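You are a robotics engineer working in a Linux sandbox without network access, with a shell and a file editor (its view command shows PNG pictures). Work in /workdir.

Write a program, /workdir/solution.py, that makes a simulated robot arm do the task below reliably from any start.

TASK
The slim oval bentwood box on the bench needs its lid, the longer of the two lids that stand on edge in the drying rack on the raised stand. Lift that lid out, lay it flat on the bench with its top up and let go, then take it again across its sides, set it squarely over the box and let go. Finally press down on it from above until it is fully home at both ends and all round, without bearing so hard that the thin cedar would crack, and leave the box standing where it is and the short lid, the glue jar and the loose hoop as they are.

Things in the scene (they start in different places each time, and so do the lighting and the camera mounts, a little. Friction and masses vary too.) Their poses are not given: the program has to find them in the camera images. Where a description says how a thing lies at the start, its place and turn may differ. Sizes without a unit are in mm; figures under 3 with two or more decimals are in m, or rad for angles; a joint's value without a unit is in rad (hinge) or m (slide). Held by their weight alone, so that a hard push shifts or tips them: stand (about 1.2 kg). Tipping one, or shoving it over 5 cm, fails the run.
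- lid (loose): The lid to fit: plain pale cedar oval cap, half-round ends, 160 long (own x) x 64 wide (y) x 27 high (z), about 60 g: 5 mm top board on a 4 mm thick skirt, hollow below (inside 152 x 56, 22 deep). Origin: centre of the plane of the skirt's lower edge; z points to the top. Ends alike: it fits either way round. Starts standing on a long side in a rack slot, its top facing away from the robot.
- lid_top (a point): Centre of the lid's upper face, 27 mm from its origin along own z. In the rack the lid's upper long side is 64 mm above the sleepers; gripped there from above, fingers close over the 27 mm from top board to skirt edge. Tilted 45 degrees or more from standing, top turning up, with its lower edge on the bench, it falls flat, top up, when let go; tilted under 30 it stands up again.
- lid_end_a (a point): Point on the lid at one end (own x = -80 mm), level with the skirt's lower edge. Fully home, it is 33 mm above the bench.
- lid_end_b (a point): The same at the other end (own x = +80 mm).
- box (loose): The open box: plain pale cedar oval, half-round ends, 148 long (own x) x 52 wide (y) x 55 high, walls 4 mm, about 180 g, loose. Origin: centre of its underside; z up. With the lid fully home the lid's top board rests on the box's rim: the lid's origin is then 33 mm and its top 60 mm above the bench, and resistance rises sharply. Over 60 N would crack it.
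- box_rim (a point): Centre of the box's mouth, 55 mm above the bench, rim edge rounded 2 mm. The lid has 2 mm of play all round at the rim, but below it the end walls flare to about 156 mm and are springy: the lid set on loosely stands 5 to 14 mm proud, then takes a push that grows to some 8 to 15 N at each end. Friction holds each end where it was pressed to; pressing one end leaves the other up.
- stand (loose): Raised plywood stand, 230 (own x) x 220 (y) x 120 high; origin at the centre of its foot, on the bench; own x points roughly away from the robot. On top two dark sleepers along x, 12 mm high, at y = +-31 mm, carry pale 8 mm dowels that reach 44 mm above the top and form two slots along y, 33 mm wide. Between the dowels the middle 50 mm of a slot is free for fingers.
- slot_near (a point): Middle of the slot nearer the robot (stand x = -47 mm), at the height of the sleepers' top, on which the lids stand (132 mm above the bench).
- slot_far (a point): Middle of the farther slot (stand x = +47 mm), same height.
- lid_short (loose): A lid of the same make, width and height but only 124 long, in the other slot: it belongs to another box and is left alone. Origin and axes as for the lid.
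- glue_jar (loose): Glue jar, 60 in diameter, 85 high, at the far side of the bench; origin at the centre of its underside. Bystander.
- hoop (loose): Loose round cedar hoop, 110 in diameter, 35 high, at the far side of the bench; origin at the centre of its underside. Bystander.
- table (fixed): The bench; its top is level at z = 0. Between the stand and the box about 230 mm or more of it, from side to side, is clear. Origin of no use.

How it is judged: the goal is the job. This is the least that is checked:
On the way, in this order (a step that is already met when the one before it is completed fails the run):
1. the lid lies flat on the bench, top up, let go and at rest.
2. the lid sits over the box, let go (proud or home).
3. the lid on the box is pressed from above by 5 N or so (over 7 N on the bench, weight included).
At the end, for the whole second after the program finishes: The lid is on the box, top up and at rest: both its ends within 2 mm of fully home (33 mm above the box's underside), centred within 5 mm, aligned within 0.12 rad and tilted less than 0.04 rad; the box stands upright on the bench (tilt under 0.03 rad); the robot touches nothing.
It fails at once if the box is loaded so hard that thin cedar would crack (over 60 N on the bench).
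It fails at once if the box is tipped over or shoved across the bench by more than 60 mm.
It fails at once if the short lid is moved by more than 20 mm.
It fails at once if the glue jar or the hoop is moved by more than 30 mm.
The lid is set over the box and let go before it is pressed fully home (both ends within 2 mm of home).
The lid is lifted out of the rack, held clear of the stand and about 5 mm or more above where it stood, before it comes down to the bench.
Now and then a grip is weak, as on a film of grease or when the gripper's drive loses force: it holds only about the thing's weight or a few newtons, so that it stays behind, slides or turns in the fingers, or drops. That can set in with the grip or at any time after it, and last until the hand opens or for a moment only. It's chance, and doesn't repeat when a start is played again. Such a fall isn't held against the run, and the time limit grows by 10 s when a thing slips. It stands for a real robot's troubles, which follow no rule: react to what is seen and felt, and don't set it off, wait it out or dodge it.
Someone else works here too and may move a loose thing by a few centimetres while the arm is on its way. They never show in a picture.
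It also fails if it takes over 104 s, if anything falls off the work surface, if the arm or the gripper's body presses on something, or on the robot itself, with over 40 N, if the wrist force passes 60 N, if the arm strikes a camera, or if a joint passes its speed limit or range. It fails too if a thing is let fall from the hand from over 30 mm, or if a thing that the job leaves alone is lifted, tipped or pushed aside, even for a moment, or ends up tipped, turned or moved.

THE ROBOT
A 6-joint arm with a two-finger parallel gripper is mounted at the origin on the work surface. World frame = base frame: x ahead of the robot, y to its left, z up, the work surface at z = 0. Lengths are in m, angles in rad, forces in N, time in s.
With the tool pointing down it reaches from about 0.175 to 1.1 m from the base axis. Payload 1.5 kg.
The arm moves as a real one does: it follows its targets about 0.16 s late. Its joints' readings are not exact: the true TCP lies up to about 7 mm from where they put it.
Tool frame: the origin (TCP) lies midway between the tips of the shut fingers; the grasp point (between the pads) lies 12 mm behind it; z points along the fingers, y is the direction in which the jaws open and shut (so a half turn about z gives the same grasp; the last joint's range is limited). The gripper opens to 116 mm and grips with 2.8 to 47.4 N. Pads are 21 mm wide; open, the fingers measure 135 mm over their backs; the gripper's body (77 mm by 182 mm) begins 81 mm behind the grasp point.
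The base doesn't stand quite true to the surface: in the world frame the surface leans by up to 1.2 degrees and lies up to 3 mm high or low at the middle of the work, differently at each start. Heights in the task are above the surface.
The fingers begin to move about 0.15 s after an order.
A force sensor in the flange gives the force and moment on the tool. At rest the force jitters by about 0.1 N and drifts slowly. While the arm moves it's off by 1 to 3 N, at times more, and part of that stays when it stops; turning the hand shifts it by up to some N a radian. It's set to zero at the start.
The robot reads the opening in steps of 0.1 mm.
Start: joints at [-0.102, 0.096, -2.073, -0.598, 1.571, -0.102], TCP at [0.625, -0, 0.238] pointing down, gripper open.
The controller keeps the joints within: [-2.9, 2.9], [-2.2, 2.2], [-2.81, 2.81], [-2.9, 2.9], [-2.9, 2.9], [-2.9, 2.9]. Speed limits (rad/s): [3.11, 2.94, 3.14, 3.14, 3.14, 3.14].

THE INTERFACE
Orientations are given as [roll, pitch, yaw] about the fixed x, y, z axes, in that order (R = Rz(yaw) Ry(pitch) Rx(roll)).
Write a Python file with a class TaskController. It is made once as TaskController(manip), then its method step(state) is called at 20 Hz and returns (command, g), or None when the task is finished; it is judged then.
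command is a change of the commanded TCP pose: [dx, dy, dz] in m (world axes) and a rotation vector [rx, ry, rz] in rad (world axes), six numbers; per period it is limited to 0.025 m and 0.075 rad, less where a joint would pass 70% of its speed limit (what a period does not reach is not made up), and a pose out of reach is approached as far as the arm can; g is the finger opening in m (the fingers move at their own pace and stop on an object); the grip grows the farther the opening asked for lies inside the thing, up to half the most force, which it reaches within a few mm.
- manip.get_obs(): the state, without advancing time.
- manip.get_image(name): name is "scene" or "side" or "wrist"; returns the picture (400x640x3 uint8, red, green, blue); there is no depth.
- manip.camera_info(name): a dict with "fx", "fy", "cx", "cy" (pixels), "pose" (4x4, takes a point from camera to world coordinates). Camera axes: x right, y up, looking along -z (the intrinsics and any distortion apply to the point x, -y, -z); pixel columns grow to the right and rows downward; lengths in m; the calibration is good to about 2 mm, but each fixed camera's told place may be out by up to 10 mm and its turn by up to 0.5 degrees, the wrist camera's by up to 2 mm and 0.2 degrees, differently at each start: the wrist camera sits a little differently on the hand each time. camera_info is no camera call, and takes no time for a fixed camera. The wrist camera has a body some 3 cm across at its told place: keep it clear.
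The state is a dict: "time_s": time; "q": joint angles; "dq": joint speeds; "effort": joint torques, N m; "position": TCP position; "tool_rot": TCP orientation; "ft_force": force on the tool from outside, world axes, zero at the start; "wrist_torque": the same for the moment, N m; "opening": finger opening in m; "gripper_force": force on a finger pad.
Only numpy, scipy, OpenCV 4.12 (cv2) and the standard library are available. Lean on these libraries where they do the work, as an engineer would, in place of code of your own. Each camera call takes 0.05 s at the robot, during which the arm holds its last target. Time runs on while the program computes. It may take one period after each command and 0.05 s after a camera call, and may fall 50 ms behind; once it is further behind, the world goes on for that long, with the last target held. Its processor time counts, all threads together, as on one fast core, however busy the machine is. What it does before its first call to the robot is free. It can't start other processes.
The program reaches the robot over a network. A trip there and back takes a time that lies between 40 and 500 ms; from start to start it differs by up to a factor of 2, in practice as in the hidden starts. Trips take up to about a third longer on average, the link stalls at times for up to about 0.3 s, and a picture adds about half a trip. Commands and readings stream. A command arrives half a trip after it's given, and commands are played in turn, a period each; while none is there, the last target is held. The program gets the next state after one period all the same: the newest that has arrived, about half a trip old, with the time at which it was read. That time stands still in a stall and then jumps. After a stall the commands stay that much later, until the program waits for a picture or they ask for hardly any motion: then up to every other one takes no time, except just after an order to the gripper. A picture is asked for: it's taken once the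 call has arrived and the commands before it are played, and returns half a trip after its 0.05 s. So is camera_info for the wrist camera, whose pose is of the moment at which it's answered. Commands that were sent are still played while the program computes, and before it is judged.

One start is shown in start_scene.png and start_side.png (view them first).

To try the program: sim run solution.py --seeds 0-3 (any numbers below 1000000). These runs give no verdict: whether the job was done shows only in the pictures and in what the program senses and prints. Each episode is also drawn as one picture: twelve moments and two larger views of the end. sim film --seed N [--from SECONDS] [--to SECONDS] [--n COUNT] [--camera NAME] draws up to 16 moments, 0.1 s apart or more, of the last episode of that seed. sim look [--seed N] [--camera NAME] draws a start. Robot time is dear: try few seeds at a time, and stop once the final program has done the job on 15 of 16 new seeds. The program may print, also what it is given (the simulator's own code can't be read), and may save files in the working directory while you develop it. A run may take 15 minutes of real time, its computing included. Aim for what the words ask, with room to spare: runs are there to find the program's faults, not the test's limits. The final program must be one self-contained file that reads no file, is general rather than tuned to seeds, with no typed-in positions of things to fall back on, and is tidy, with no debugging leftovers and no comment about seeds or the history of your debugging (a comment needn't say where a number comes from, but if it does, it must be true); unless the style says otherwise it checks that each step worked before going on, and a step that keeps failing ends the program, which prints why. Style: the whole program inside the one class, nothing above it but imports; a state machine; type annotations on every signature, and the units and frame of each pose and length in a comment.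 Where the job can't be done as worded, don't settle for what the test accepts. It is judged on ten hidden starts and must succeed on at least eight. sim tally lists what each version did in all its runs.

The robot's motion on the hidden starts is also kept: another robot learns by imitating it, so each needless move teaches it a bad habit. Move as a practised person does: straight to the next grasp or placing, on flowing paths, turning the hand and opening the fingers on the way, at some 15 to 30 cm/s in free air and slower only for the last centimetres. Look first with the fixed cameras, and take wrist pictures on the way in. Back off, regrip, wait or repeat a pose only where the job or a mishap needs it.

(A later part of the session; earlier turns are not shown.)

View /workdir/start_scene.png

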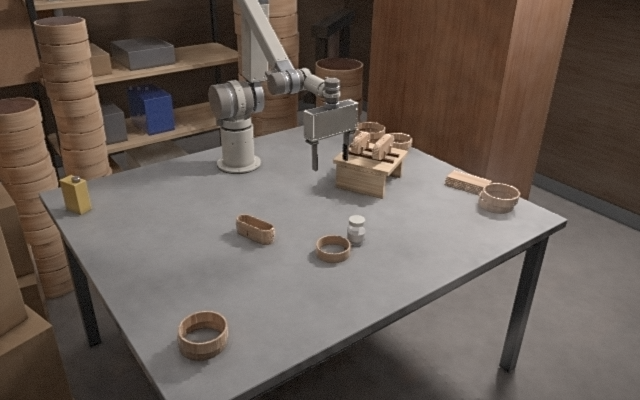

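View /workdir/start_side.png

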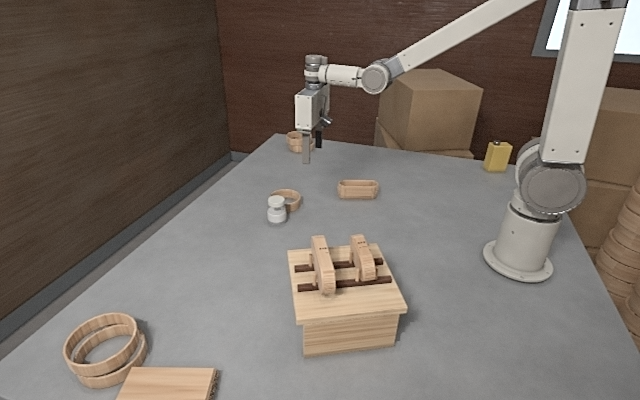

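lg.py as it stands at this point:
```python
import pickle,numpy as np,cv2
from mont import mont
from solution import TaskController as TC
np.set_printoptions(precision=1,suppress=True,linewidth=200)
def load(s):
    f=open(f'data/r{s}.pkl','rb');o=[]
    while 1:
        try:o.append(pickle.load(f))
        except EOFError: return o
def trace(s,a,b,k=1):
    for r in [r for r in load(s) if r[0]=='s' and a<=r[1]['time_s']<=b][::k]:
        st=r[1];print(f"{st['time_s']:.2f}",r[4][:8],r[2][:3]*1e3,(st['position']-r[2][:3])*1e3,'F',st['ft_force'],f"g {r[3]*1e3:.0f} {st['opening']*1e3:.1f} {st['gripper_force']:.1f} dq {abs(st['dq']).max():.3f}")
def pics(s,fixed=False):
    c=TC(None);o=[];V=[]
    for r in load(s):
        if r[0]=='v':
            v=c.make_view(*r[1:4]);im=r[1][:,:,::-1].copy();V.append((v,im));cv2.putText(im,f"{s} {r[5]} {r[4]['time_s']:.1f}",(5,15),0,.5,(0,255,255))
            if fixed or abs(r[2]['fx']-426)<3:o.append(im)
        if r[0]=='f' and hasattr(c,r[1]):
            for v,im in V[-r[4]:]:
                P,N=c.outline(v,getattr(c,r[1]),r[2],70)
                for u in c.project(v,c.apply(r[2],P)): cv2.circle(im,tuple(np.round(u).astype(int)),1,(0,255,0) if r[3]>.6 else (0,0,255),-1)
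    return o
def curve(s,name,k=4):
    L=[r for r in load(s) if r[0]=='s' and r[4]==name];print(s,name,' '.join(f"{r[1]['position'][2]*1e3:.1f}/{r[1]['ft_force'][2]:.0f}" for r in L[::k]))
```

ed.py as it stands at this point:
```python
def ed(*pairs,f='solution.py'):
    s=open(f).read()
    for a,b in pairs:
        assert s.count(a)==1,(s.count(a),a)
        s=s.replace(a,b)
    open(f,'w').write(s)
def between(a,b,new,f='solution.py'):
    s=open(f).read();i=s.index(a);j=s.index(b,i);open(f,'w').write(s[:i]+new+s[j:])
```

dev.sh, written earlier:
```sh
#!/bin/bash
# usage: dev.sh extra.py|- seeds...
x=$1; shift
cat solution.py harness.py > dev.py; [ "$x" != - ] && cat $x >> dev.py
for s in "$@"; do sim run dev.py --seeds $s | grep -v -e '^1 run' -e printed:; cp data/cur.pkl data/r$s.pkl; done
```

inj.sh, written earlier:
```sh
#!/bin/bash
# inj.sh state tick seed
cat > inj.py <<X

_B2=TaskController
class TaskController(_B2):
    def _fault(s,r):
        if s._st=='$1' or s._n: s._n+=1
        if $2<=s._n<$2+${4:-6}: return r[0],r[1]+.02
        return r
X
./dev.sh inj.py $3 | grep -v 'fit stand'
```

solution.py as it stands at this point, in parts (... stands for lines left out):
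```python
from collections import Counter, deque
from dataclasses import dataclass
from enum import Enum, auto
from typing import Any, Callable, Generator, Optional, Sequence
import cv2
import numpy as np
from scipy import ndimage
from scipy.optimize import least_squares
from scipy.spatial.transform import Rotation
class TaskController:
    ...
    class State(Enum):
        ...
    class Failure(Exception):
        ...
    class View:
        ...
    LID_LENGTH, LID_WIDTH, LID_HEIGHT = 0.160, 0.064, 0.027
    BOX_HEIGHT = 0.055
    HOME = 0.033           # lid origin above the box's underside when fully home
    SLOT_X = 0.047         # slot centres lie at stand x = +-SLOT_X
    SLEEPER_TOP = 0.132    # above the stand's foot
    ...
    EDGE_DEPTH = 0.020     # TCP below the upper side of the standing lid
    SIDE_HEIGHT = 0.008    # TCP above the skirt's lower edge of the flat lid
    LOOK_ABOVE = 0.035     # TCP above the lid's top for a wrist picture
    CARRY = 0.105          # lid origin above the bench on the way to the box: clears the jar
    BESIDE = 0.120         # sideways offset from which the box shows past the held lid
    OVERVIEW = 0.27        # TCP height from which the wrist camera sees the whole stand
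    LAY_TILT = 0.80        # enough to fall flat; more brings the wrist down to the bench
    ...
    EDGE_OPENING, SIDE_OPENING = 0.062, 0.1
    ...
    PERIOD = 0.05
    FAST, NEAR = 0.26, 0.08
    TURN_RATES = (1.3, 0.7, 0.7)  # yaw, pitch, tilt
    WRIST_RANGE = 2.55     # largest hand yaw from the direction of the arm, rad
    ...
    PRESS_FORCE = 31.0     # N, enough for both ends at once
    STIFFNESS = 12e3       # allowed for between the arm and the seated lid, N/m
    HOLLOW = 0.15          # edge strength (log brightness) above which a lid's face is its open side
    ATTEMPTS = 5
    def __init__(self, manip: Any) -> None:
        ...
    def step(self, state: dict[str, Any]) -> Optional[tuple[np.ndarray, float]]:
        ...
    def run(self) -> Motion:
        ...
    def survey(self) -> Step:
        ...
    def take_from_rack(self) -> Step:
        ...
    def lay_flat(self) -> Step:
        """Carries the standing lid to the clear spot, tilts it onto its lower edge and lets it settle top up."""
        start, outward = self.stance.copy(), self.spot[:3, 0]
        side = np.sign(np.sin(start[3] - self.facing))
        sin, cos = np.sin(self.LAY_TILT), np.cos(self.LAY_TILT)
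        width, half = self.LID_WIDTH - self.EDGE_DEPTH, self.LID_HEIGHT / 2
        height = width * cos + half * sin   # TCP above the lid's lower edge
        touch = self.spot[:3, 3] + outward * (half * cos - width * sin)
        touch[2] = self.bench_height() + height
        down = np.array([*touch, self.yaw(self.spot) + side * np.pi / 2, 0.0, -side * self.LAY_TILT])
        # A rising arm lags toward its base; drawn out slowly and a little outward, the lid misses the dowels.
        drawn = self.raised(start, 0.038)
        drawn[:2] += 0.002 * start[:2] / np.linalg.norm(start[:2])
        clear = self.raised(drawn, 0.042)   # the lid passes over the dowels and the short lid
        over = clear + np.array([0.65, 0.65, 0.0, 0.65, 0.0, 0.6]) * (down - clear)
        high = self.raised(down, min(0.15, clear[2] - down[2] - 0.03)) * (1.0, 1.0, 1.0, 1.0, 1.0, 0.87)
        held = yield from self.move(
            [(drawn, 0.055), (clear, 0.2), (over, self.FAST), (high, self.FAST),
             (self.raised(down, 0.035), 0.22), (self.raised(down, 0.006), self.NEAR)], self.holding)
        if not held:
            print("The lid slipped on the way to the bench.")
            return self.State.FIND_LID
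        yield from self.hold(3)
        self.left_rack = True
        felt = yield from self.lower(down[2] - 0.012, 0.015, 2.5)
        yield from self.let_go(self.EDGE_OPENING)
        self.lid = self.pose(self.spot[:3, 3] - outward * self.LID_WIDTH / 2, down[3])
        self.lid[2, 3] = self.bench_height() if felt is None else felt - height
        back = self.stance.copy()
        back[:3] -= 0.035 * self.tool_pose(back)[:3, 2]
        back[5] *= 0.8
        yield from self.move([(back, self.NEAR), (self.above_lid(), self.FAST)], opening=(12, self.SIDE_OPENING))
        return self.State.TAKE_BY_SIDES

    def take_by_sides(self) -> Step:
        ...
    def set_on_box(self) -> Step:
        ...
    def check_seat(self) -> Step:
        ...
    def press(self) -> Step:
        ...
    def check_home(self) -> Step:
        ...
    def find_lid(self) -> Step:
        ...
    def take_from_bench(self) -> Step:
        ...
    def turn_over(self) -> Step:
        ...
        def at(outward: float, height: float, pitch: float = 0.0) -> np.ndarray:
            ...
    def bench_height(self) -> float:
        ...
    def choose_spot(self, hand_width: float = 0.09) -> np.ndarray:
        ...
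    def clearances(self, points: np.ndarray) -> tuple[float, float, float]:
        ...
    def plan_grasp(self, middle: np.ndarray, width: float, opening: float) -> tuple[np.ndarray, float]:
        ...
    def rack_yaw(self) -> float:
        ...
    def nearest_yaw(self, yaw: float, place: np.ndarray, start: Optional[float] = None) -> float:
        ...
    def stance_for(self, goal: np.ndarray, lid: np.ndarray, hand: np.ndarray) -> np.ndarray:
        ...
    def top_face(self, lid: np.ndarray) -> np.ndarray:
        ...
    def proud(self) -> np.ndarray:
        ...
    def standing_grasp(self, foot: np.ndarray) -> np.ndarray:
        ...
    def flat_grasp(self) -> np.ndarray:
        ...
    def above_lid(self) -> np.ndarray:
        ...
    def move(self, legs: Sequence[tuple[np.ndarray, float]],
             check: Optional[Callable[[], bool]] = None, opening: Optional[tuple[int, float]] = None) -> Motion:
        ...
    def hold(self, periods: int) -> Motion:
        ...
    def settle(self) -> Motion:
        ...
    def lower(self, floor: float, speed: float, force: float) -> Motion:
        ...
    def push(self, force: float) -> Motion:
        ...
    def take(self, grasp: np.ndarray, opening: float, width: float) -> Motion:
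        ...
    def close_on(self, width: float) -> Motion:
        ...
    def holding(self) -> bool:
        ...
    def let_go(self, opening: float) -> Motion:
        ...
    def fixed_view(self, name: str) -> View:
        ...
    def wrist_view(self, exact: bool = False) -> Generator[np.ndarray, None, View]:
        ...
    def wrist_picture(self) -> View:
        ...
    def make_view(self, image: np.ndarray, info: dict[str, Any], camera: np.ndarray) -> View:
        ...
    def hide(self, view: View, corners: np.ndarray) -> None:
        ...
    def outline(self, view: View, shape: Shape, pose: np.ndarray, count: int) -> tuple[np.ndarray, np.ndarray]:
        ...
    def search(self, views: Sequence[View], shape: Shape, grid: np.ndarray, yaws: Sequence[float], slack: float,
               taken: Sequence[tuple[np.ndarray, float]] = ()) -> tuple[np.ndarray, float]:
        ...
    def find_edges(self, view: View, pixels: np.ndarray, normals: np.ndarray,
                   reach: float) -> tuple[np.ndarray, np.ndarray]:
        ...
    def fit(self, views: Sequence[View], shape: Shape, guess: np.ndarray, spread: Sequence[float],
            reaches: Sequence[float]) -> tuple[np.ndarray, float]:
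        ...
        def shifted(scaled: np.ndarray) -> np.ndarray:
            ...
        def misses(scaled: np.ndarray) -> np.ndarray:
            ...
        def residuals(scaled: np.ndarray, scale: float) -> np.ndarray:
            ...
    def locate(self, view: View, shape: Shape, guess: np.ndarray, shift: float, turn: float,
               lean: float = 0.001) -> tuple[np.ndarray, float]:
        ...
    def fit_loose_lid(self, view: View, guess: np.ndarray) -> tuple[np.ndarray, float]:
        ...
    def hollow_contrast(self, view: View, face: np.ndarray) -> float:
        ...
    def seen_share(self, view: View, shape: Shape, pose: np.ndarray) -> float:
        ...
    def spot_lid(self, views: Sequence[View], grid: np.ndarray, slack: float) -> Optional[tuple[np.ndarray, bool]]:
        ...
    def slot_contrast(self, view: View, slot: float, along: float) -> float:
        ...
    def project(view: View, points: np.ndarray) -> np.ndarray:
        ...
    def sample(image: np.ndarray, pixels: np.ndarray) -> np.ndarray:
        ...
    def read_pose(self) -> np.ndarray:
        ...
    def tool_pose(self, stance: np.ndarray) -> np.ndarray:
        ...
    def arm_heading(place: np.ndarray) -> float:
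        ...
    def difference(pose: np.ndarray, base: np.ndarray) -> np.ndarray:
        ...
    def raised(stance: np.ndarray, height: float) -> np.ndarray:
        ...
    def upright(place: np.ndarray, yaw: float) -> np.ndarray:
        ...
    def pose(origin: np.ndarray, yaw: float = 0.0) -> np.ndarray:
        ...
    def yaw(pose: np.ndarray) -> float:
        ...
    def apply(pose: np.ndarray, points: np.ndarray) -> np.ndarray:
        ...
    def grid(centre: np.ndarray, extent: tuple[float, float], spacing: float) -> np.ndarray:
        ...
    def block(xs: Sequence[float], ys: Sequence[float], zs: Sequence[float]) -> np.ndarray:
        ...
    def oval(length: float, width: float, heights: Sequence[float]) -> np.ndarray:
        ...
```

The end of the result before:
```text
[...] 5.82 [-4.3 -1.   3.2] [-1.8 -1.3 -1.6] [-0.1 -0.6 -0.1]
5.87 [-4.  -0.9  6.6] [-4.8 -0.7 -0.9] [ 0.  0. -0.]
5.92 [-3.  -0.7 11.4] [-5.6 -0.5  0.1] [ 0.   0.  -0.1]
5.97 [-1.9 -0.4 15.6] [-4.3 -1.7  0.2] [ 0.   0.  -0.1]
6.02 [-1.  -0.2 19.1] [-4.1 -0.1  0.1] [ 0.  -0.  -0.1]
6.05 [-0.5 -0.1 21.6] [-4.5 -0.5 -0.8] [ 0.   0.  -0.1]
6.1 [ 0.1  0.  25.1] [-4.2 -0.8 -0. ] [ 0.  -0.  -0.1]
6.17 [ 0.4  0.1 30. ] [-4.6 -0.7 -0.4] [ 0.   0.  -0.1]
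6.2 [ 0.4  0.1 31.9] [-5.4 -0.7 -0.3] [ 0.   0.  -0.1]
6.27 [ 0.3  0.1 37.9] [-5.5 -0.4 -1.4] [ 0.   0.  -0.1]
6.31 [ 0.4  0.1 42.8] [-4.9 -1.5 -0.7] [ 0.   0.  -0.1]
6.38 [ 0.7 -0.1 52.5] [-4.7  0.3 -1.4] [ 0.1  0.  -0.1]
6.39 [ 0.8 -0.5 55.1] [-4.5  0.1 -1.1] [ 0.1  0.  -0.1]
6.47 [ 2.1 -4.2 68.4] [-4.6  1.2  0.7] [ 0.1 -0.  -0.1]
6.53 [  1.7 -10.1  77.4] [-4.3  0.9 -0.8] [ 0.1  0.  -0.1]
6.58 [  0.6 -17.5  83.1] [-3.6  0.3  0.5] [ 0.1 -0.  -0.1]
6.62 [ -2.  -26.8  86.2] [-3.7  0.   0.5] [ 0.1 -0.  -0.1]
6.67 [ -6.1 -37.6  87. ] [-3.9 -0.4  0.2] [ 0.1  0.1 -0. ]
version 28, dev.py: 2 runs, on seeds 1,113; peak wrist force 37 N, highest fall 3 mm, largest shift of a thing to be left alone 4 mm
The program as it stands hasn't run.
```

```bash
cd /workdir && python -c "
from lg import *
for s in (1,113):
    R=[r for r in load(s) if r[0]=='s'];i=[k for k,r in enumerate(R) if r[4]=='lay_flat'][0];L=R[i-14:i+26];print(s,R[i][1]['q']*1e3)
    p0=R[i][1]['position'];q0=R[i][1]['q']
    for r in L: print(round(r[1]['time_s'],2),(r[2][:3]-R[i-1][2][:3])*1e3,(r[1]['position']-p0)*1e3,(r[1]['q']-q0)*1e3,r[1]['effort'][1:4],r[1]['ft_force'],round(r[1]['opening']*1e3,1))
"
```

```text
1 [  277.9   -91.8 -2435.1  -773.7  1570.8  -972. ]
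3.77 [0. 0. 0.] [-0.3 -0.1  7.4] [  0.  -17.1   6.9  26.    0.   -0.2] [-0.3  8.5 -4.2] [ 2.   7.  -0.5] 62.0
3.83 [0. 0. 0.] [-0.6 -0.1  4.4] [  0.  -10.7   4.3  17.8   0.   -0.1] [-2.   8.7 -4.2] [ 2.1  6.6 -1. ] 62.0
3.87 [0. 0. 0.] [-0.7 -0.2  2.4] [ 0.  -6.5  2.6 12.3  0.  -0.1] [-2.8  8.8 -4.2] [ 1.6  6.5 -0.3] 62.0
3.92 [0. 0. 0.] [-0.8 -0.2  0.8] [ 0.  -3.   1.2  7.5 -0.  -0. ] [-2.8  8.8 -4.2] [1.7 6.7 0.2] 62.0
3.98 [0. 0. 0.] [-0.6 -0.2 -0.1] [-0.  -0.8  0.3  4.  -0.  -0.1] [-1.1  8.4 -4.1] [1.7 6.4 0.3] 62.0
4.03 [0. 0. 0.] [-0.5 -0.1 -0.3] [ 0.  -0.1  0.1  2.3 -0.   0. ] [ 0.9  8.  -4.2] [1.1 6.2 0.4] 62.0
4.08 [0. 0. 0.] [-0.3 -0.1 -0.2] [0.  0.1 0.  1.3 0.  0. ] [ 2.5  7.7 -4.1] [ 1.8  6.7 -0. ] 62.0
4.12 [0. 0. 0.] [-0.2 -0.1 -0.1] [ 0.   0.1  0.   0.7 -0.   0. ] [ 2.5  7.6 -4.1] [ 1.7  6.4 -0.1] 62.0
4.17 [0. 0. 0.] [-0.1 -0.  -0.1] [0.  0.  0.  0.4 0.  0. ] [ 2.5  7.5 -4.2] [ 1.6  6.6 -0.1] 59.9
4.22 [0. 0. 0.] [-0.1 -0.  -0.1] [ 0.   0.   0.   0.3  0.  -0. ] [ 2.8  7.4 -4.2] [ 1.9  6.6 -0.2] 53.9
4.28 [0. 0. 0.] [-0.  0. -0.] [ 0.  -0.   0.   0.3 -0.  -0.1] [ 3.2  7.2 -4.2] [ 1.8  6.6 -0.2] 47.8
4.33 [0. 0. 0.] [-0.1 -0.  -0.1] [-0.   0.1 -0.   0.2  0.   0. ] [ 3.5  7.1 -4.2] [ 1.7  6.6 -0.1] 41.4
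4.38 [0. 0. 0.] [-0. -0. -0.] [-0.  -0.   0.   0.2 -0.  -0. ] [ 3.9  7.  -4.2] [ 1.9  6.7 -0. ] 35.0
4.42 [0. 0. 0.] [-0. -0. -0.] [-0.   0.1  0.   0.   0.   0. ] [ 4.2  6.9 -4.1] [2.4 6.1 0.7] 29.4
4.47 [0.  0.  0.2] [0. 0. 0.] [0. 0. 0. 0. 0. 0.] [ 4.6  6.7 -4.1] [ 1.9  6.4 -0.7] 26.7
4.53 [0.  0.  0.8] [-0.  0. -0.] [ 0.1  0.  -0.  -0.   0.  -0. ] [ 5.1  6.6 -4. ] [ 2.   6.4 -0.6] 26.7
4.58 [0.1 0.  1.9] [-0. -0. -0.] [-0.   0.1 -0.  -0.   0.   0. ] [ 5.5  6.4 -4. ] [ 2.1  6.3 -0.6] 26.7
4.62 [0.2 0.1 3.6] [0. 0. 0.] [ 0.  0.  0. -0.  0.  0.] [ 5.7  6.3 -4. ] [ 1.8  6.2 -0.6] 26.7
4.67 [0.3 0.1 5.7] [0. 0. 0.] [ 0.1  0.   0.1 -0.1  0.   0. ] [ 4.7  6.4 -3.9] [ 1.6  6.1 -0.8] 26.7
4.72 [0.4 0.2 8.2] [-0. -0. -0.] [-0.   0.1 -0.  -0.   0.   0. ] [ 1.   6.9 -3.5] [ 1.8  6.2 -0.6] 26.7
4.78 [ 0.5  0.2 11. ] [ 0. -0.  0.] [-0.  0.  0. -0.  0. -0.] [-6.7  8.  -2.7] [ 1.7  6.4 -0.4] 26.7
4.82 [ 0.7  0.3 13.7] [0. 0. 0.] [ 0.  0.  0. -0.  0. -0.] [-16.8   9.5  -1.5] [ 1.9  6.6 -0.8] 26.7
4.88 [ 0.8  0.3 16.5] [-0.2 -0.  -0.1] [ 0.  -0.1  0.1  0.9 -0.  -0. ] [-32.9  12.8   0. ] [2.8 6.5 1.7] 26.7
4.92 [ 0.9  0.4 19.2] [-1.2 -0.3 -0.1] [ 0.  -1.9  0.   6.  -0.   0.1] [-35.2  16.8  -0. ] [ 2.5  6.6 -0.2] 26.7
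4.97 [ 1.1  0.5 22. ] [-2.4 -0.8  0.6] [-0.  -5.9  0.  13.4 -0.2 -0. ] [-33.8  21.8   0.1] [ 5.2  5.3 -1.7] 26.7
5.03 [ 1.2  0.5 24.7] [-3.7 -1.1  1.9] [ -0.  -11.4   0.4  22.4  -0.2  -0. ] [-30.7  25.3  -0.4] [ 4.7  5.6 -2.1] 26.7
5.06 [ 1.3  0.6 27.5] [-4.1 -1.2  3.5] [  0.  -15.7   1.5  28.5  -0.3   0. ] [-28.6  25.7  -0.5] [ 3.8  5.7 -2. ] 26.7
5.12 [ 1.5  0.6 30.3] [-3.5 -1.   8.1] [  0.  -24.7   5.9  40.4   0.    0.4] [-25.2  24.9  -0.8] [ 2.5  6.4 -0.4] 26.7
5.17 [ 1.6  0.7 33.8] [-2.5 -0.7 12. ] [  0.  -31.2  10.1  49.2   0.    0.4] [-23.9  24.1  -0.9] [ 1.6  6.1 -0.9] 26.7
5.22 [ 1.7  0.7 38.3] [-1.4 -0.4 16. ] [  0.  -37.5  14.5  57.4   0.    0.4] [-23.4  23.5  -0.7] [ 2.3  7.1 -0.9] 26.7
5.27 [ 1.7  0.8 44.3] [-0.6 -0.2 19.1] [  0.  -42.4  18.   64.2   0.    0.4] [-23.3  23.2  -0.7] [ 2.   6.8 -1.4] 26.7
5.33 [ 1.8  0.8 51.5] [ 0.1  0.1 23.1] [  0.  -49.   22.5  73.9   0.    0.3] [-24.1  23.4  -0.7] [ 1.6  6.5 -0.4] 26.7
5.38 [ 2.1 -0.  59.4] [ 0.5  0.1 26.2] [  0.  -54.5  26.1  82.7   0.    0.4] [-26.3  24.1  -0.7] [ 1.8  6.1 -1.5] 26.7
5.42 [ 3.  -2.6 66.7] [ 0.6  0.2 28.8] [  0.1 -59.3  29.1  90.8   0.    0.4] [-29.1  25.   -0.6] [ 2.2  5.8 -1.5] 26.7
5.47 [ 4.6 -7.3 72.7] [ 0.5  0.2 32.9] [  0.  -67.3  33.7 104.5   0.    0.3] [-33.3  26.4  -0.6] [ 1.8  6.3 -1.8] 26.7
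5.51 [  7.  -14.3  76.9] [ 0.5  0.2 35.7] [  0.1 -72.8  37.  113.9  -0.    0.4] [-35.   27.2  -0.6] [ 2.1  6.3 -1.4] 26.7
5.58 [ 10.1 -23.4  79.2] [ 0.4  0.4 43. ] [  0.5 -86.4  45.  135.9   0.    0.3] [-34.3  26.6  -0.8] [ 2.3  6.2 -1.3] 26.7
5.62 [ 13.9 -34.3  80. ] [ 0.8  0.4 49.9] [  0.5 -98.7  51.7 152.8  -0.1   0.4] [-31.7  24.5  -1. ] [ 1.2  6.9 -1.3] 26.7
5.67 [ 17.9 -46.1  80. ] [ 1.6 -0.1 57.5] [   0.5 -112.1   57.7  166.5   -3.2   -1.6] [-28.4  21.4  -1.3] [ 2.4  7.4 -1.1] 26.7
5.72 [ 22.  -57.9  80. ] [ 2.8 -1.3 63.9] [  -0.6 -123.9   60.8  172.9   -7.4   -6.8] [-24.   18.6  -1.5] [ 1.1  7.1 -1.7] 26.7
113 [  231.6   262.8 -2044.   -732.7  1570.8 -1227.7]
4.42 [0. 0. 0.] [ 1.8  0.8 12.1] [  0.7 -16.1   9.8  22.3  -0.1  -0.2] [-11.    8.4  -4.2] [-5.1 -0.9  0.4] 62.0
4.47 [0. 0. 0.] [0.7 0.4 7.3] [  0.4 -10.2   5.7  15.   -0.   -0.2] [-14.1   9.3  -4.2] [-5.1 -0.9 -0. ] 62.0
4.53 [0. 0. 0.] [0.  0.1 4. ] [ 0.2 -6.1  3.1  9.9 -0.  -0.1] [-15.9   9.5  -4.2] [-5.4 -0.9  1. ] 62.0
4.57 [0. 0. 0.] [-0.3  0.   2.1] [ 0.2 -3.6  1.6  6.7 -0.1 -0.1] [-16.5   9.4  -4.2] [-4.8 -1.3  0.6] 62.0
4.62 [0. 0. 0.] [-0.5 -0.1  0.5] [ 0.1 -1.3  0.5  3.7 -0.  -0. ] [-15.8   8.9  -4.2] [-3.9 -0.9  0. ] 62.0
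4.67 [0. 0. 0.] [-0.4 -0.1 -0.1] [ 0.  -0.3  0.1  2.  -0.   0. ] [-14.4   8.4  -4.2] [-4.8 -0.7  0.9] 62.0
4.72 [0. 0. 0.] [-0.3 -0.1 -0.2] [-0.  -0.  -0.   1.3 -0.   0.1] [-13.    8.1  -4.2] [-4.5 -0.4  0.8] 62.0
4.78 [0. 0. 0.] [-0.1 -0.  -0.1] [ 0.1  0.  -0.   0.6 -0.   0.1] [-12.1   7.8  -4.1] [-4.1 -0.8  0.8] 62.0
4.81 [0. 0. 0.] [-0.1 -0.  -0. ] [ 0.  -0.   0.   0.3  0.   0. ] [-12.    7.6  -4.1] [-4.  -0.7  0.4] 62.0
4.87 [0. 0. 0.] [-0. -0. -0.] [-0.  -0.  -0.   0.2 -0.   0. ] [-11.7   7.3  -4.2] [-4.3 -0.8  0.8] 58.4
4.92 [0. 0. 0.] [-0.  0.  0.] [ 0.1 -0.1 -0.   0.1 -0.   0.1] [-11.3   7.1  -4.2] [-4.3 -0.5  0.8] 52.0
4.96 [0. 0. 0.] [-0.  0. -0.] [-0.   0.   0.   0.   0.   0.1] [-11.1   7.   -4.2] [-3.9 -0.5  0.6] 47.8
5.01 [0. 0. 0.] [-0. -0. -0.] [-0.   0.  -0.   0.1 -0.   0. ] [-10.7   6.7  -4.2] [-3.9 -0.8  0.7] 41.4
5.08 [0. 0. 0.] [-0.  0. -0.] [ 0.   0.  -0.  -0.  -0.   0.1] [-10.2   6.4  -4.2] [-3.9 -0.8  1. ] 32.8
5.12 [0.  0.  0.2] [0. 0. 0.] [0. 0. 0. 0. 0. 0.] [-9.8  6.2 -4.1] [-4.3 -0.9  0.7] 26.5
5.16 [0.  0.  0.8] [-0.1  0.  -0.1] [ 0.1 -0.  -0.2 -0.1 -0.1  0.1] [-9.5  7.2 -4.1] [-3.9 -0.7  1. ] 26.2
5.22 [0.1 0.  1.9] [-0.1 -0.  -0.1] [ 0.  -0.  -0.6 -0.9 -0.1  0.1] [-8.9  7.1 -3.7] [-4.5 -0.8  2.9] 26.2
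5.25 [0.2 0.1 3.6] [-0.1 -0.  -0.1] [ 0.  -0.1 -0.6 -0.9 -0.1  0.1] [-8.7  6.9 -3.7] [-4.1 -0.7  3.4] 26.2
5.32 [0.3 0.1 5.7] [-0.1 -0.  -0.1] [-0.  -0.1 -0.6 -0.9 -0.   0.1] [-8.1  6.8 -3.6] [-4.2 -0.3  3.8] 26.2
5.38 [0.4 0.1 8.2] [-0.1 -0.  -0.1] [ 0.  -0.1 -0.6 -0.9 -0.   0.1] [-7.9  6.8 -3.5] [-4.2 -0.7  3.4] 26.2
5.42 [ 0.5  0.2 11. ] [-0.1 -0.  -0.2] [ 0.   0.  -0.6 -0.9 -0.   0.1] [-9.   6.9 -3.3] [-4.1 -0.6  3.4] 26.2
5.46 [ 0.7  0.2 13.7] [-0.1 -0.  -0.1] [ 0.  -0.1 -0.6 -0.9 -0.   0.1] [-10.8   7.3  -3.1] [-4.6 -1.1  3.6] 26.2
5.52 [ 0.8  0.3 16.5] [-0.1 -0.1 -0.1] [-0.  -0.  -0.6 -0.9 -0.1  0.1] [-17.3   8.4  -2.3] [-4.2 -0.9  3.4] 26.2
5.56 [ 1.   0.3 19.2] [-0.1 -0.  -0.1] [ 0.  -0.1 -0.6 -0.9 -0.   0.1] [-24.8   9.7  -1.3] [-4.4 -0.8  3.5] 26.2
5.62 [ 1.1  0.4 22. ] [-0.2 -0.  -0.2] [ 0.  -0.1 -0.5 -0.4 -0.   0.1] [-42.2  13.    0.5] [-3.1  0.1  5. ] 26.2
5.67 [ 1.2  0.4 24.7] [-0.8 -0.2 -0.1] [ 0.  -0.9 -0.5  2.6 -0.   0.1] [-46.9  16.3   1. ] [-2.4  0.7  5. ] 26.2
5.72 [ 1.4  0.5 27.5] [-2.4 -0.6  0.1] [ 0.  -3.3 -0.6 10.3 -0.2  0.6] [-48.3  20.5  -0. ] [ 0.7  0.2 -2.6] 26.2
5.78 [ 1.5  0.5 30.3] [-3.7 -0.9  1.2] [-0.  -6.9 -0.6 17.7 -0.1  0.6] [-47.8  24.7  -0.3] [-1.8 -0.6 -1.9] 26.2
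5.82 [ 1.6  0.6 33.8] [-4.3 -1.   3.2] [ -0.  -10.7   0.3  23.8  -0.2   0.6] [-46.1  25.5  -0.5] [-1.8 -1.3 -1.6] 26.2
5.87 [ 1.7  0.6 38.3] [-4.  -0.9  6.6] [  0.  -15.7   2.7  30.5  -0.1   0.6] [-43.7  25.   -0.7] [-4.8 -0.7 -0.9] 26.2
5.92 [ 1.8  0.6 44.3] [-3.  -0.7 11.4] [  0.1 -21.7   6.7  38.3  -0.    0.6] [-41.6  24.3  -0.9] [-5.6 -0.5  0.1] 26.2
5.97 [ 1.9  0.6 51.5] [-1.9 -0.4 15.6] [  0.  -26.6  10.4  44.2  -0.    0.5] [-40.6  23.5  -0.7] [-4.3 -1.7  0.2] 26.2
6.02 [ 1.6 -0.2 59.4] [-1.  -0.2 19.1] [  0.  -30.6  13.4  49.2  -0.    0.6] [-40.3  23.2  -0.7] [-4.1 -0.1  0.1] 26.2
6.05 [ 0.7 -2.9 66.7] [-0.5 -0.1 21.6] [  0.  -33.5  15.7  53.2  -0.    0.6] [-40.5  23.1  -0.7] [-4.5 -0.5 -0.8] 26.2
6.1 [-1.1 -7.8 72.7] [ 0.1  0.  25.1] [  0.  -37.8  18.8  59.6  -0.1   0.6] [-42.   23.5  -0.7] [-4.2 -0.8 -0. ] 26.2
6.17 [ -3.6 -15.   76.9] [ 0.4  0.1 30. ] [  0.  -44.5  23.3  70.9  -0.    0.5] [-46.5  25.   -0.6] [-4.6 -0.7 -0.4] 26.2
6.2 [ -6.9 -24.5  79.2] [ 0.4  0.1 31.9] [  0.  -47.1  24.9  75.4  -0.1   0.6] [-47.9  25.5  -0.6] [-5.4 -0.7 -0.3] 26.2
6.27 [-10.8 -35.8  80. ] [ 0.3  0.1 37.9] [  0.  -55.7  30.   90.1  -0.    0.5] [-51.3  26.3  -0.7] [-5.5 -0.4 -1.4] 26.2
6.31 [-15.1 -48.   80. ] [ 0.4  0.1 42.8] [  0.  -62.5  33.9 100.7  -0.    0.6] [-52.8  25.2  -0.9] [-4.9 -1.5 -0.7] 26.2
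6.38 [-19.3 -60.3  80. ] [ 0.7 -0.1 52.5] [ -0.4 -76.4  39.3 115.8  -0.1   0.6] [-54.2  20.   -1.2] [-4.7  0.3 -1.4] 26.2
```

```bash
cd /workdir && python - <<'E'
from ed import *
ed(('''        # A rising arm lags toward its base; drawn out slowly and a little outward, the lid misses the dowels.
        drawn = self.raised(start, 0.038)
        drawn[:2] += 0.002 * start[:2] / np.linalg.norm(start[:2])
        clear = self.raised(drawn, 0.042)   # the lid passes over the dowels and the short lid
''','''        # The elbow sticks as the arm starts to rise; an outward lead keeps the lid from dragging the rack.
        lead = self.raised(start, 0.004)
        lead[:2] += 0.0055 * start[:2] / np.linalg.norm(start[:2])
        clear = self.raised(start, 0.08)    # the lid passes over the dowels and the short lid
'''),
('[(drawn, 0.055), (clear, 0.2), (over, self.FAST), (high, self.FAST),\n             (self.raised(down, 0.035), 0.22)','[(lead, 0.05), (self.raised(start, 0.036), 0.07), (clear, 0.2), (over, self.FAST), (high, self.FAST),\n             (self.raised(down, 0.035), 0.22)'))
E
./dev.sh - 1 113 | grep -v "fit "; cat > lift.py <<'E'
import sys
from lg import *
for s in sys.argv[1:]:
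    R=[r for r in load(s) if r[0]=='s']
    for i in [k for k,r in enumerate(R) if r[4]=='lay_flat' and R[k-1][4]!='lay_flat']:
        L=R[i:i+30];p0=R[i][1]['position'];u=p0[:2]/np.linalg.norm(p0[:2]);f0=R[i-3][1]['ft_force'];t0=R[i-3][1]['wrist_torque']
        print(s,'z/rad/F:',' '.join(f"{(r[1]['position']-p0)[2]*1e3:.0f}/{(r[1]['position']-p0)[:2]@u*1e3:.1f}/{(r[1]['ft_force']-f0)[:2]@u:.0f}" for r in L if (r[1]['position']-p0)[2]<.04))
E
python lift.py 1 113; sim tally | tail -2
```

```text
seed 1: ran (28.58 s, 0.18 s of it while the program computed)
  peaks (forces smoothed over 0.04 s; joint_speed as a share of its limit): {'wrist_N': 36.69, 'joint_speed': 0.54}
    [0.0] survey
    [0.8] take_from_rack
         ends 0.254
         ends 0.035
    [4.5] lay_flat
         lower floor 26.3 felt 38.7 cmd 33.1
    [10.6] take_by_sides
         hollow 0.050
    [12.6] set_on_box
         seen 0.76
         lower floor 50.2 felt None cmd 50.2
    [17.6] check_seat
         proud [4.3 8.2]
    [18.8] press
         push True home 59.5 z 58.7 [ 8.2  1.  33.2]
    [26.8] check_home
         proud [-1.5 -0.7]
    The lid is home.
seed 1 drawn, picture: /workdir/pics/film_71_1.png
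seed 113: ran (30.83 s, 0.22 s of it while the program computed)
  peaks (forces smoothed over 0.04 s; joint_speed as a share of its limit): {'wrist_N': 33.43, 'joint_speed': 0.48}
    [0.0] survey
         seen 0.43
    [1.1] take_from_rack
         ends 0.067
         ends 0.249
    [5.2] lay_flat
         lower floor 27.0 felt 40.5 cmd 33.8
    [11.5] take_by_sides
         hollow 0.037
    [13.9] set_on_box
         seen 0.72
         lower floor 47.4 felt None cmd 47.4
    [20.8] check_seat
         proud [6.5 6.9]
    [22.0] press
         push True home 57.0 z 56.8 [-0.3 -2.4 33.2]
    [28.7] check_home
         proud [-1.1 -0.3]
    The lid is home.
seed 113 drawn, picture: /workdir/pics/film_72_113.png
1 z/rad/F: 0/0.0/0 -0/-0.0/0 -0/-0.0/0 0/0.0/-0 0/0.1/-0 -0/0.0/-0 -0/0.1/-0 -0/0.1/-0 -0/0.1/-0 -0/0.1/-1 -0/-0.0/1 -0/-0.7/1 1/-1.3/2 4/-1.0/2 9/-0.5/-0 14/-0.1/1 18/0.3/0 23/0.3/-0 28/-0.0/-0 32/-0.4/0 39/-0.8/0
113 z/rad/F: 0/0.0/-0 0/0.0/0 0/0.0/0 0/0.0/0 -0/0.0/0 -0/-0.0/-0 -0/0.0/-0 -0/0.1/-1 -0/0.1/-2 -0/0.1/-2 -0/0.1/-2 -0/0.1/-1 0/-0.0/1 0/-0.3/1 1/-1.4/-1 3/-2.0/-1 6/-1.7/0 10/-1.3/-0 15/-0.6/-0 23/-0.2/-1 26/-0.2/-1 34/-0.6/-1 39/-0.9/-1
version 29, dev.py: 2 runs, on seeds 1,113; peak wrist force 37 N, highest fall 4 mm, largest shift of a thing to be left alone 3 mm
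The program as it stands hasn't run.
```

```bash
cd /workdir && python -c "
from lg import *
for s in (1,113):
    R=[r for r in load(s) if r[0]=='s' and r[4] in('press','check_home')];p0=R[30][1]['position'];f0=R[30][1]['ft_force'];print(s,p0)
    for r in R[20:-36:8]+R[-36:]: print(round(r[1]['time_s'],2),(r[2][:3]-p0)*1e3,(r[1]['position']-p0)*1e3,r[1]['ft_force']-f0)
    for r in load(s):
        if r[0]=='f' and r[1] in('box_shape','lid_shape'): print(r[1],r[2][:3,3]*1e3,round(r[3],2))
"
```

```text
1 [ 0.5 -0.2  0.1]
19.77 [-0.8  0.3 -1.2] [ 1.2 -0.7  4.2] [ 0.2 -0.8 -0.5]
20.17 [-0.8  0.3 -1.8] [ 0.5 -0.3  0.4] [-0.   0.1 -0.2]
20.57 [-0.3  0.  -4. ] [-0.2  0.1 -1.5] [ 0.2 -0.6 -0. ]
20.98 [ 0.3 -0.4 -6.3] [-0.3  0.2 -4.2] [ 0.4 -0.5  0.3]
21.38 [ 0.9 -0.8 -8.5] [-0.2  0.2 -6.7] [-0.4 -0.   3.2]
21.77 [  1.4  -1.  -10.7] [ 0.3 -0.2 -8.9] [-0.8  0.8  5.1]
22.17 [  0.9  -0.8 -13. ] [  2.   -1.1 -10.2] [-1.3  1.   7. ]
22.57 [ -0.1  -0.1 -15.2] [  2.7  -1.5 -11.3] [-2.4  2.6 11.2]
22.98 [ -1.6   0.7 -17.4] [  3.5  -2.1 -12.2] [-2.5  2.3 12.6]
23.38 [ -3.7   2.  -19.4] [  4.7  -2.8 -12.3] [-3.4  1.8 15.3]
23.77 [ -6.1   3.5 -21. ] [  5.   -2.9 -12.3] [-0.6  1.  18.3]
24.18 [ -8.2   4.8 -22.5] [  4.8  -2.8 -12.3] [ 1.8 -0.9 22. ]
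24.57 [-10.2   6.  -23.9] [  4.6  -2.7 -12.2] [ 5.2 -2.6 22.5]
24.98 [-11.9   7.  -25. ] [  4.1  -2.4 -12.2] [ 6.3 -2.7 25.4]
25.27 [-12.9   7.6 -25.7] [  3.8  -2.2 -12.2] [ 7.1 -2.9 27.6]
25.32 [-13.    7.7 -25.9] [  3.7  -2.2 -12.2] [ 8.  -3.  27.3]
25.37 [-13.2   7.8 -26. ] [  3.7  -2.1 -12.1] [ 7.4 -3.  28. ]
25.42 [-13.3   7.9 -26.1] [  3.7  -2.1 -12.2] [ 6.4 -2.6 28.8]
25.47 [-13.5   8.  -26.3] [  3.6  -2.1 -12.2] [ 7.5 -3.1 28.2]
25.52 [-13.6   8.1 -26.4] [  3.5  -2.  -12.2] [ 7.8 -3.  28.8]
25.57 [-13.8   8.2 -26.4] [  3.6  -2.1 -12.2] [ 7.5 -3.  30.2]
25.62 [-13.7   8.1 -26.3] [  3.6  -2.1 -12.2] [ 6.1 -2.5 33. ]
25.68 [-13.4   8.  -26. ] [  3.6  -2.1 -12.2] [ 5.8 -2.2 34. ]
25.72 [-12.9   7.7 -25.4] [  3.6  -2.1 -12.3] [ 6.1 -2.  34. ]
25.77 [-12.1   7.2 -24.6] [  3.6  -2.1 -12.2] [ 6.5 -2.4 34.5]
25.82 [-11.2   6.6 -23.6] [  3.6  -2.1 -12.2] [ 6.7 -2.6 33.8]
25.87 [-10.    5.9 -22.3] [  3.6  -2.1 -12.2] [ 6.8 -2.4 33.5]
25.93 [ -8.8   5.2 -20.9] [  3.6  -2.1 -12.2] [ 7.5 -2.5 33.7]
25.98 [ -7.5   4.4 -19.6] [  3.6  -2.1 -12.2] [ 7.1 -2.5 33.3]
26.01 [ -6.3   3.6 -18.2] [  3.6  -2.1 -12.2] [ 7.  -2.4 33.4]
26.07 [ -5.    2.9 -16.8] [  3.6  -2.1 -12.2] [ 7.1 -2.7 33.8]
26.12 [ -3.8   2.2 -15.2] [  3.6  -2.1 -12.2] [ 8.3 -3.  36.3]
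26.18 [ -2.8   1.5 -13.1] [  3.6  -2.1 -12.2] [ 7.  -2.4 35.6]
26.23 [ -2.    1.1 -10.2] [  3.6  -2.1 -12.2] [ 7.8 -2.6 30. ]
26.27 [-1.4  0.7 -6.4] [  3.4  -2.  -12.2] [ 7.1 -2.7 25.8]
26.32 [-1.1  0.6 -1.7] [  3.2  -1.8 -12.2] [ 6.3 -1.9 21.4]
26.38 [-1.   0.5  3.7] [  2.8  -1.6 -12.2] [ 4.6 -1.8 16.3]
26.43 [-1.   0.6  9.2] [  2.1  -1.2 -12.1] [ 3.4 -2.  11.2]
26.48 [-1.1  0.7 14.1] [  0.8  -0.5 -12.1] [ 2.  -0.6  3.5]
26.52 [-1.1  0.7 17.8] [ -1.    0.6 -11.6] [ 0.2 -0.5 -1.1]
26.57 [-1.1  0.8 20.5] [-2.3  1.4 -9.7] [-0.  -0.3 -1.5]
26.62 [-1.2  0.8 22.1] [-2.9  1.7 -6.7] [ 0.3  0.2 -1.5]
26.68 [-1.2  0.8 22.7] [-2.7  1.7 -0.6] [-0.4 -0.5 -0.9]
26.73 [-1.2  0.8 22.8] [-2.   1.2  5.6] [-0.3 -0.5 -0.6]
26.77 [-1.2  0.8 22.8] [-1.1  0.7 11.7] [-0.  -0.2  0.6]
26.8 [-1.2  0.8 22.8] [-0.7  0.4 14.4] [-0.4 -0.7  0.6]
26.8 [-1.2  0.8 22.8] [-0.7  0.4 14.4] [-0.4 -0.7  0.6]
26.8 [-1.2  0.8 22.8] [-0.7  0.4 14.4] [-0.4 -0.7  0.6]
26.98 [-1.2  0.8 22.8] [ 0.   0.  23.7] [-0.3  0.1 -0.6]
27.02 [-1.2  0.8 22.8] [-0.2  0.2 23.8] [-0.1  0.2 -0.7]
box_shape [ 491.5 -213.3   -0.2] 0.82
box_shape [ 484.3 -207.4    3.4] 0.72
lid_shape [526.8 -50.8  -2.5] 1.0
lid_shape [ 414.8 -119.   103. ] 1.0
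box_shape [ 479.7 -210.4   -0.5] 1.0
lid_shape [ 483.  -211.1   38.7] 1.0
lid_shape [ 481.8 -211.2   31.4] 1.0
113 [ 0.5 -0.3  0.1]
23.06 [-0.6  0.4 -1.2] [ 1.7 -1.3  7.5] [-0.3 -0.2 -0.4]
23.48 [-0.6  0.4 -2.3] [ 0. -0.  0.] [-0.1 -0.3  0. ]
23.88 [-0.5  0.4 -4.6] [-0.2  0.2 -1.6] [ 0.5 -0.1 -0.5]
24.27 [-0.4  0.3 -6.8] [-0.2  0.1 -3.8] [-0.6  0.2 -0.6]
24.65 [-0.4  0.4 -9. ] [ 0.1 -0.  -5.7] [0.4 0.5 2.8]
25.07 [ -0.5   0.4 -11.3] [ 0.2  0.  -8. ] [-0.1  0.   4.6]
25.45 [ -0.8   0.3 -13.5] [ 0.6  0.1 -9.8] [-1.3 -0.3  6.5]
25.88 [ -1.4   0.4 -15.8] [  0.9  -0.1 -11.6] [-2.9  1.3 10.3]
26.27 [ -2.4   0.8 -17.4] [  2.1  -1.  -12. ] [-3.1  3.4 18.9]
26.68 [ -4.    1.8 -18.6] [  2.6  -1.4 -12. ] [-4.3  3.9 25.9]
27.07 [ -5.6   2.7 -19.9] [  2.5  -1.3 -12. ] [ 0.1  0.6 23.8]
27.27 [ -6.3   3.  -20.6] [  2.4  -1.3 -12. ] [ 1.6 -0.7 22.8]
27.31 [ -6.4   3.1 -20.8] [  2.4  -1.3 -12. ] [ 1.9 -1.  22.7]
27.37 [ -6.6   3.2 -21. ] [  2.4  -1.3 -11.9] [ 2.1 -1.1 22.5]
27.41 [ -6.7   3.3 -21.2] [  2.4  -1.3 -12. ] [ 2.3 -2.1 22.1]
27.47 [ -6.9   3.3 -21.4] [  2.4  -1.2 -11.9] [ 2.6 -1.8 21.7]
27.52 [ -7.    3.4 -21.6] [  2.4  -1.2 -11.9] [ 3.1 -2.4 22.1]
27.57 [ -7.2   3.5 -21.6] [  2.4  -1.2 -11.9] [ 2.9 -1.7 23.5]
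27.61 [ -7.3   3.6 -21.6] [  2.4  -1.2 -12. ] [ 0.9 -0.3 27.7]
27.68 [ -7.5   3.7 -21.6] [  2.4  -1.2 -12. ] [-0.1  0.5 29.5]
27.73 [ -7.7   3.8 -21.6] [  2.4  -1.3 -12. ] [ 0.   0.5 29.9]
27.77 [ -7.8   3.9 -21.7] [  2.4  -1.2 -12. ] [-0.5  0.8 31.2]
27.82 [ -7.8   3.8 -21.6] [  2.4  -1.3 -12. ] [-1.1  1.3 32.5]
27.87 [ -7.5   3.7 -21.2] [  2.4  -1.3 -12. ] [-1.2  1.4 33.1]
27.93 [ -7.    3.5 -20.6] [  2.4  -1.2 -12. ] [-0.3  0.9 32.3]
27.98 [ -6.3   3.1 -19.7] [  2.4  -1.2 -12. ] [ 0.3  0.5 32. ]
28.01 [ -5.4   2.7 -18.5] [  2.4  -1.2 -12. ] [ 0.5  0.2 31.5]
28.07 [ -4.4   2.2 -17.1] [  2.4  -1.2 -12. ] [ 1.9 -0.6 31. ]
28.12 [ -3.3   1.7 -15.3] [  2.4  -1.2 -12. ] [ 2.  -0.7 30.4]
28.18 [ -2.3   1.3 -13. ] [  2.4  -1.2 -12. ] [ 2.3 -0.8 30.2]
28.2 [-1.6  0.9 -9.8] [  2.4  -1.2 -12. ] [ 1.8 -0.6 30.7]
28.27 [-1.1  0.7 -5.9] [  2.4  -1.2 -12. ] [ 2.  -1.1 30.4]
28.3 [-0.8  0.5 -1.1] [  2.3  -1.2 -12. ] [ 2.  -0.7 30.4]
28.37 [-0.6  0.4  4.4] [  2.3  -1.2 -12. ] [ 2.1 -1.  30.4]
28.43 [-0.6  0.4  9.9] [  2.3  -1.2 -12. ] [ 4.5 -2.8 30.4]
28.48 [-0.6  0.4 14.6] [  2.1  -1.  -12. ] [ 5.1 -2.8 23.5]
28.51 [-0.7  0.4 18.3] [  1.6  -0.7 -12. ] [ 4.1 -3.5 19.6]
28.57 [-0.7  0.4 20.9] [ -0.3   0.8 -11.9] [ 2.3 -1.7  9.9]
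28.62 [-0.7  0.4 22.4] [ -2.    2.2 -11.7] [ 0.5  0.3 -0.3]
28.68 [-0.7  0.4 22.9] [-3.8  3.6 -9.8] [ 0.7  0.5 -0.7]
28.73 [-0.7  0.4 23. ] [-4.4  4.  -5.9] [-0.3  0.6 -2.4]
28.74 [-0.7  0.4 23. ] [-4.5  4.1 -4.3] [-0.   0.4 -1.4]
28.82 [-0.7  0.4 23. ] [-4.1  3.8  5.3] [-0.2  0.3 -1.7]
28.88 [-0.7  0.4 23. ] [-2.9  2.9 11.4] [-0.1  0.3 -0.2]
28.92 [-0.7  0.4 23. ] [-1.9  2.1 15.9] [-0.2  0.3 -0.2]
28.97 [-0.7  0.4 23. ] [-0.9  1.3 19.8] [ 0.6 -0.4  0.2]
29.02 [-0.7  0.4 23. ] [-0.2  0.8 22.5] [-0.1  0.4  0.1]
box_shape [ 532.3 -330.4    0.1] 0.57
box_shape [ 511.  -320.2   -1.7] 1.0
lid_shape [527.1 -69.4  -1.3] 1.0
lid_shape [ 415.2 -350.9  104. ] 0.99
box_shape [ 513.3 -320.8   -3. ] 0.99
lid_shape [ 514.3 -321.    36.7] 1.0
lid_shape [ 512.1 -318.7   29.3] 1.0
```

```bash
cd /workdir && sed -i 's/lead\[:2\] += 0.0055 \*/lead[:2] += 0.007 */' solution.py && awk 'length>120' solution.py; ./inj.sh lay_flat 12 6 | grep -v "fit "; python lift.py 6; sim tally | tail -2
```

```text
seed 6: ran (36.34 s, 0.14 s of it while the program computed)
  peaks (forces smoothed over 0.04 s; joint_speed as a share of its limit): {'wrist_N': 39.59, 'joint_speed': 0.55}
    [0.0] survey
    [1.3] take_from_rack
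         ends 0.054
         ends 0.323
    [5.2] lay_flat
    The lid slipped on the way to the bench.
    [6.7] find_lid
    [7.1] take_from_rack
         ends 0.539
    [10.4] lay_flat
         lower floor 27.9 felt 43.5 cmd 36.9
    [16.6] take_by_sides
         hollow 0.054
    [19.0] set_on_box
         seen 0.84
         lower floor 51.7 felt None cmd 51.7
    [24.7] check_seat
         proud [6.2 7.4]
    [26.0] press
         push True home 60.5 z 59.0 [  6.8 -10.9  32.3]
    [34.4] check_home
         proud [-1.1 -0.9]
    The lid is home.
seed 6 drawn, picture: /workdir/pics/film_73_6.png
6 z/rad/F: 0/0.0/1 0/0.0/0 0/0.0/0 -0/-0.0/1 -0/-0.0/0 0/0.0/0 -0/0.0/-0 -0/0.1/-1 -0/0.1/-2 -0/0.2/-2 -0/0.2/-3 -0/0.4/-1 -0/0.3/1 -0/0.1/0 0/-0.3/1 2/-0.3/1 5/0.0/1 7/0.4/1 15/0.9/1 20/1.0/0 26/0.7/1 31/0.2/1 37/-0.3/1
6 z/rad/F: 0/0.0/-0 -0/-0.0/-0 -0/-0.0/-0 -0/-0.0/-0 0/0.0/0 -0/0.0/-0 -0/-0.0/-0 -0/0.0/-1 -0/0.1/-2 -0/0.1/-2 -0/0.2/-3 -0/0.2/-4 -0/0.4/-2 -0/0.4/0 0/0.2/-0 0/-0.3/1 1/-0.3/-1 5/0.1/-1 7/0.4/-0 15/0.9/-0 20/0.9/0 25/0.6/-0 28/0.3/0 35/-0.4/-0
version 30, dev.py: 1 runs, on seeds 6; peak wrist force 40 N, highest fall 5 mm, largest shift of a thing to be left alone 3 mm
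The program as it stands hasn't run.
```

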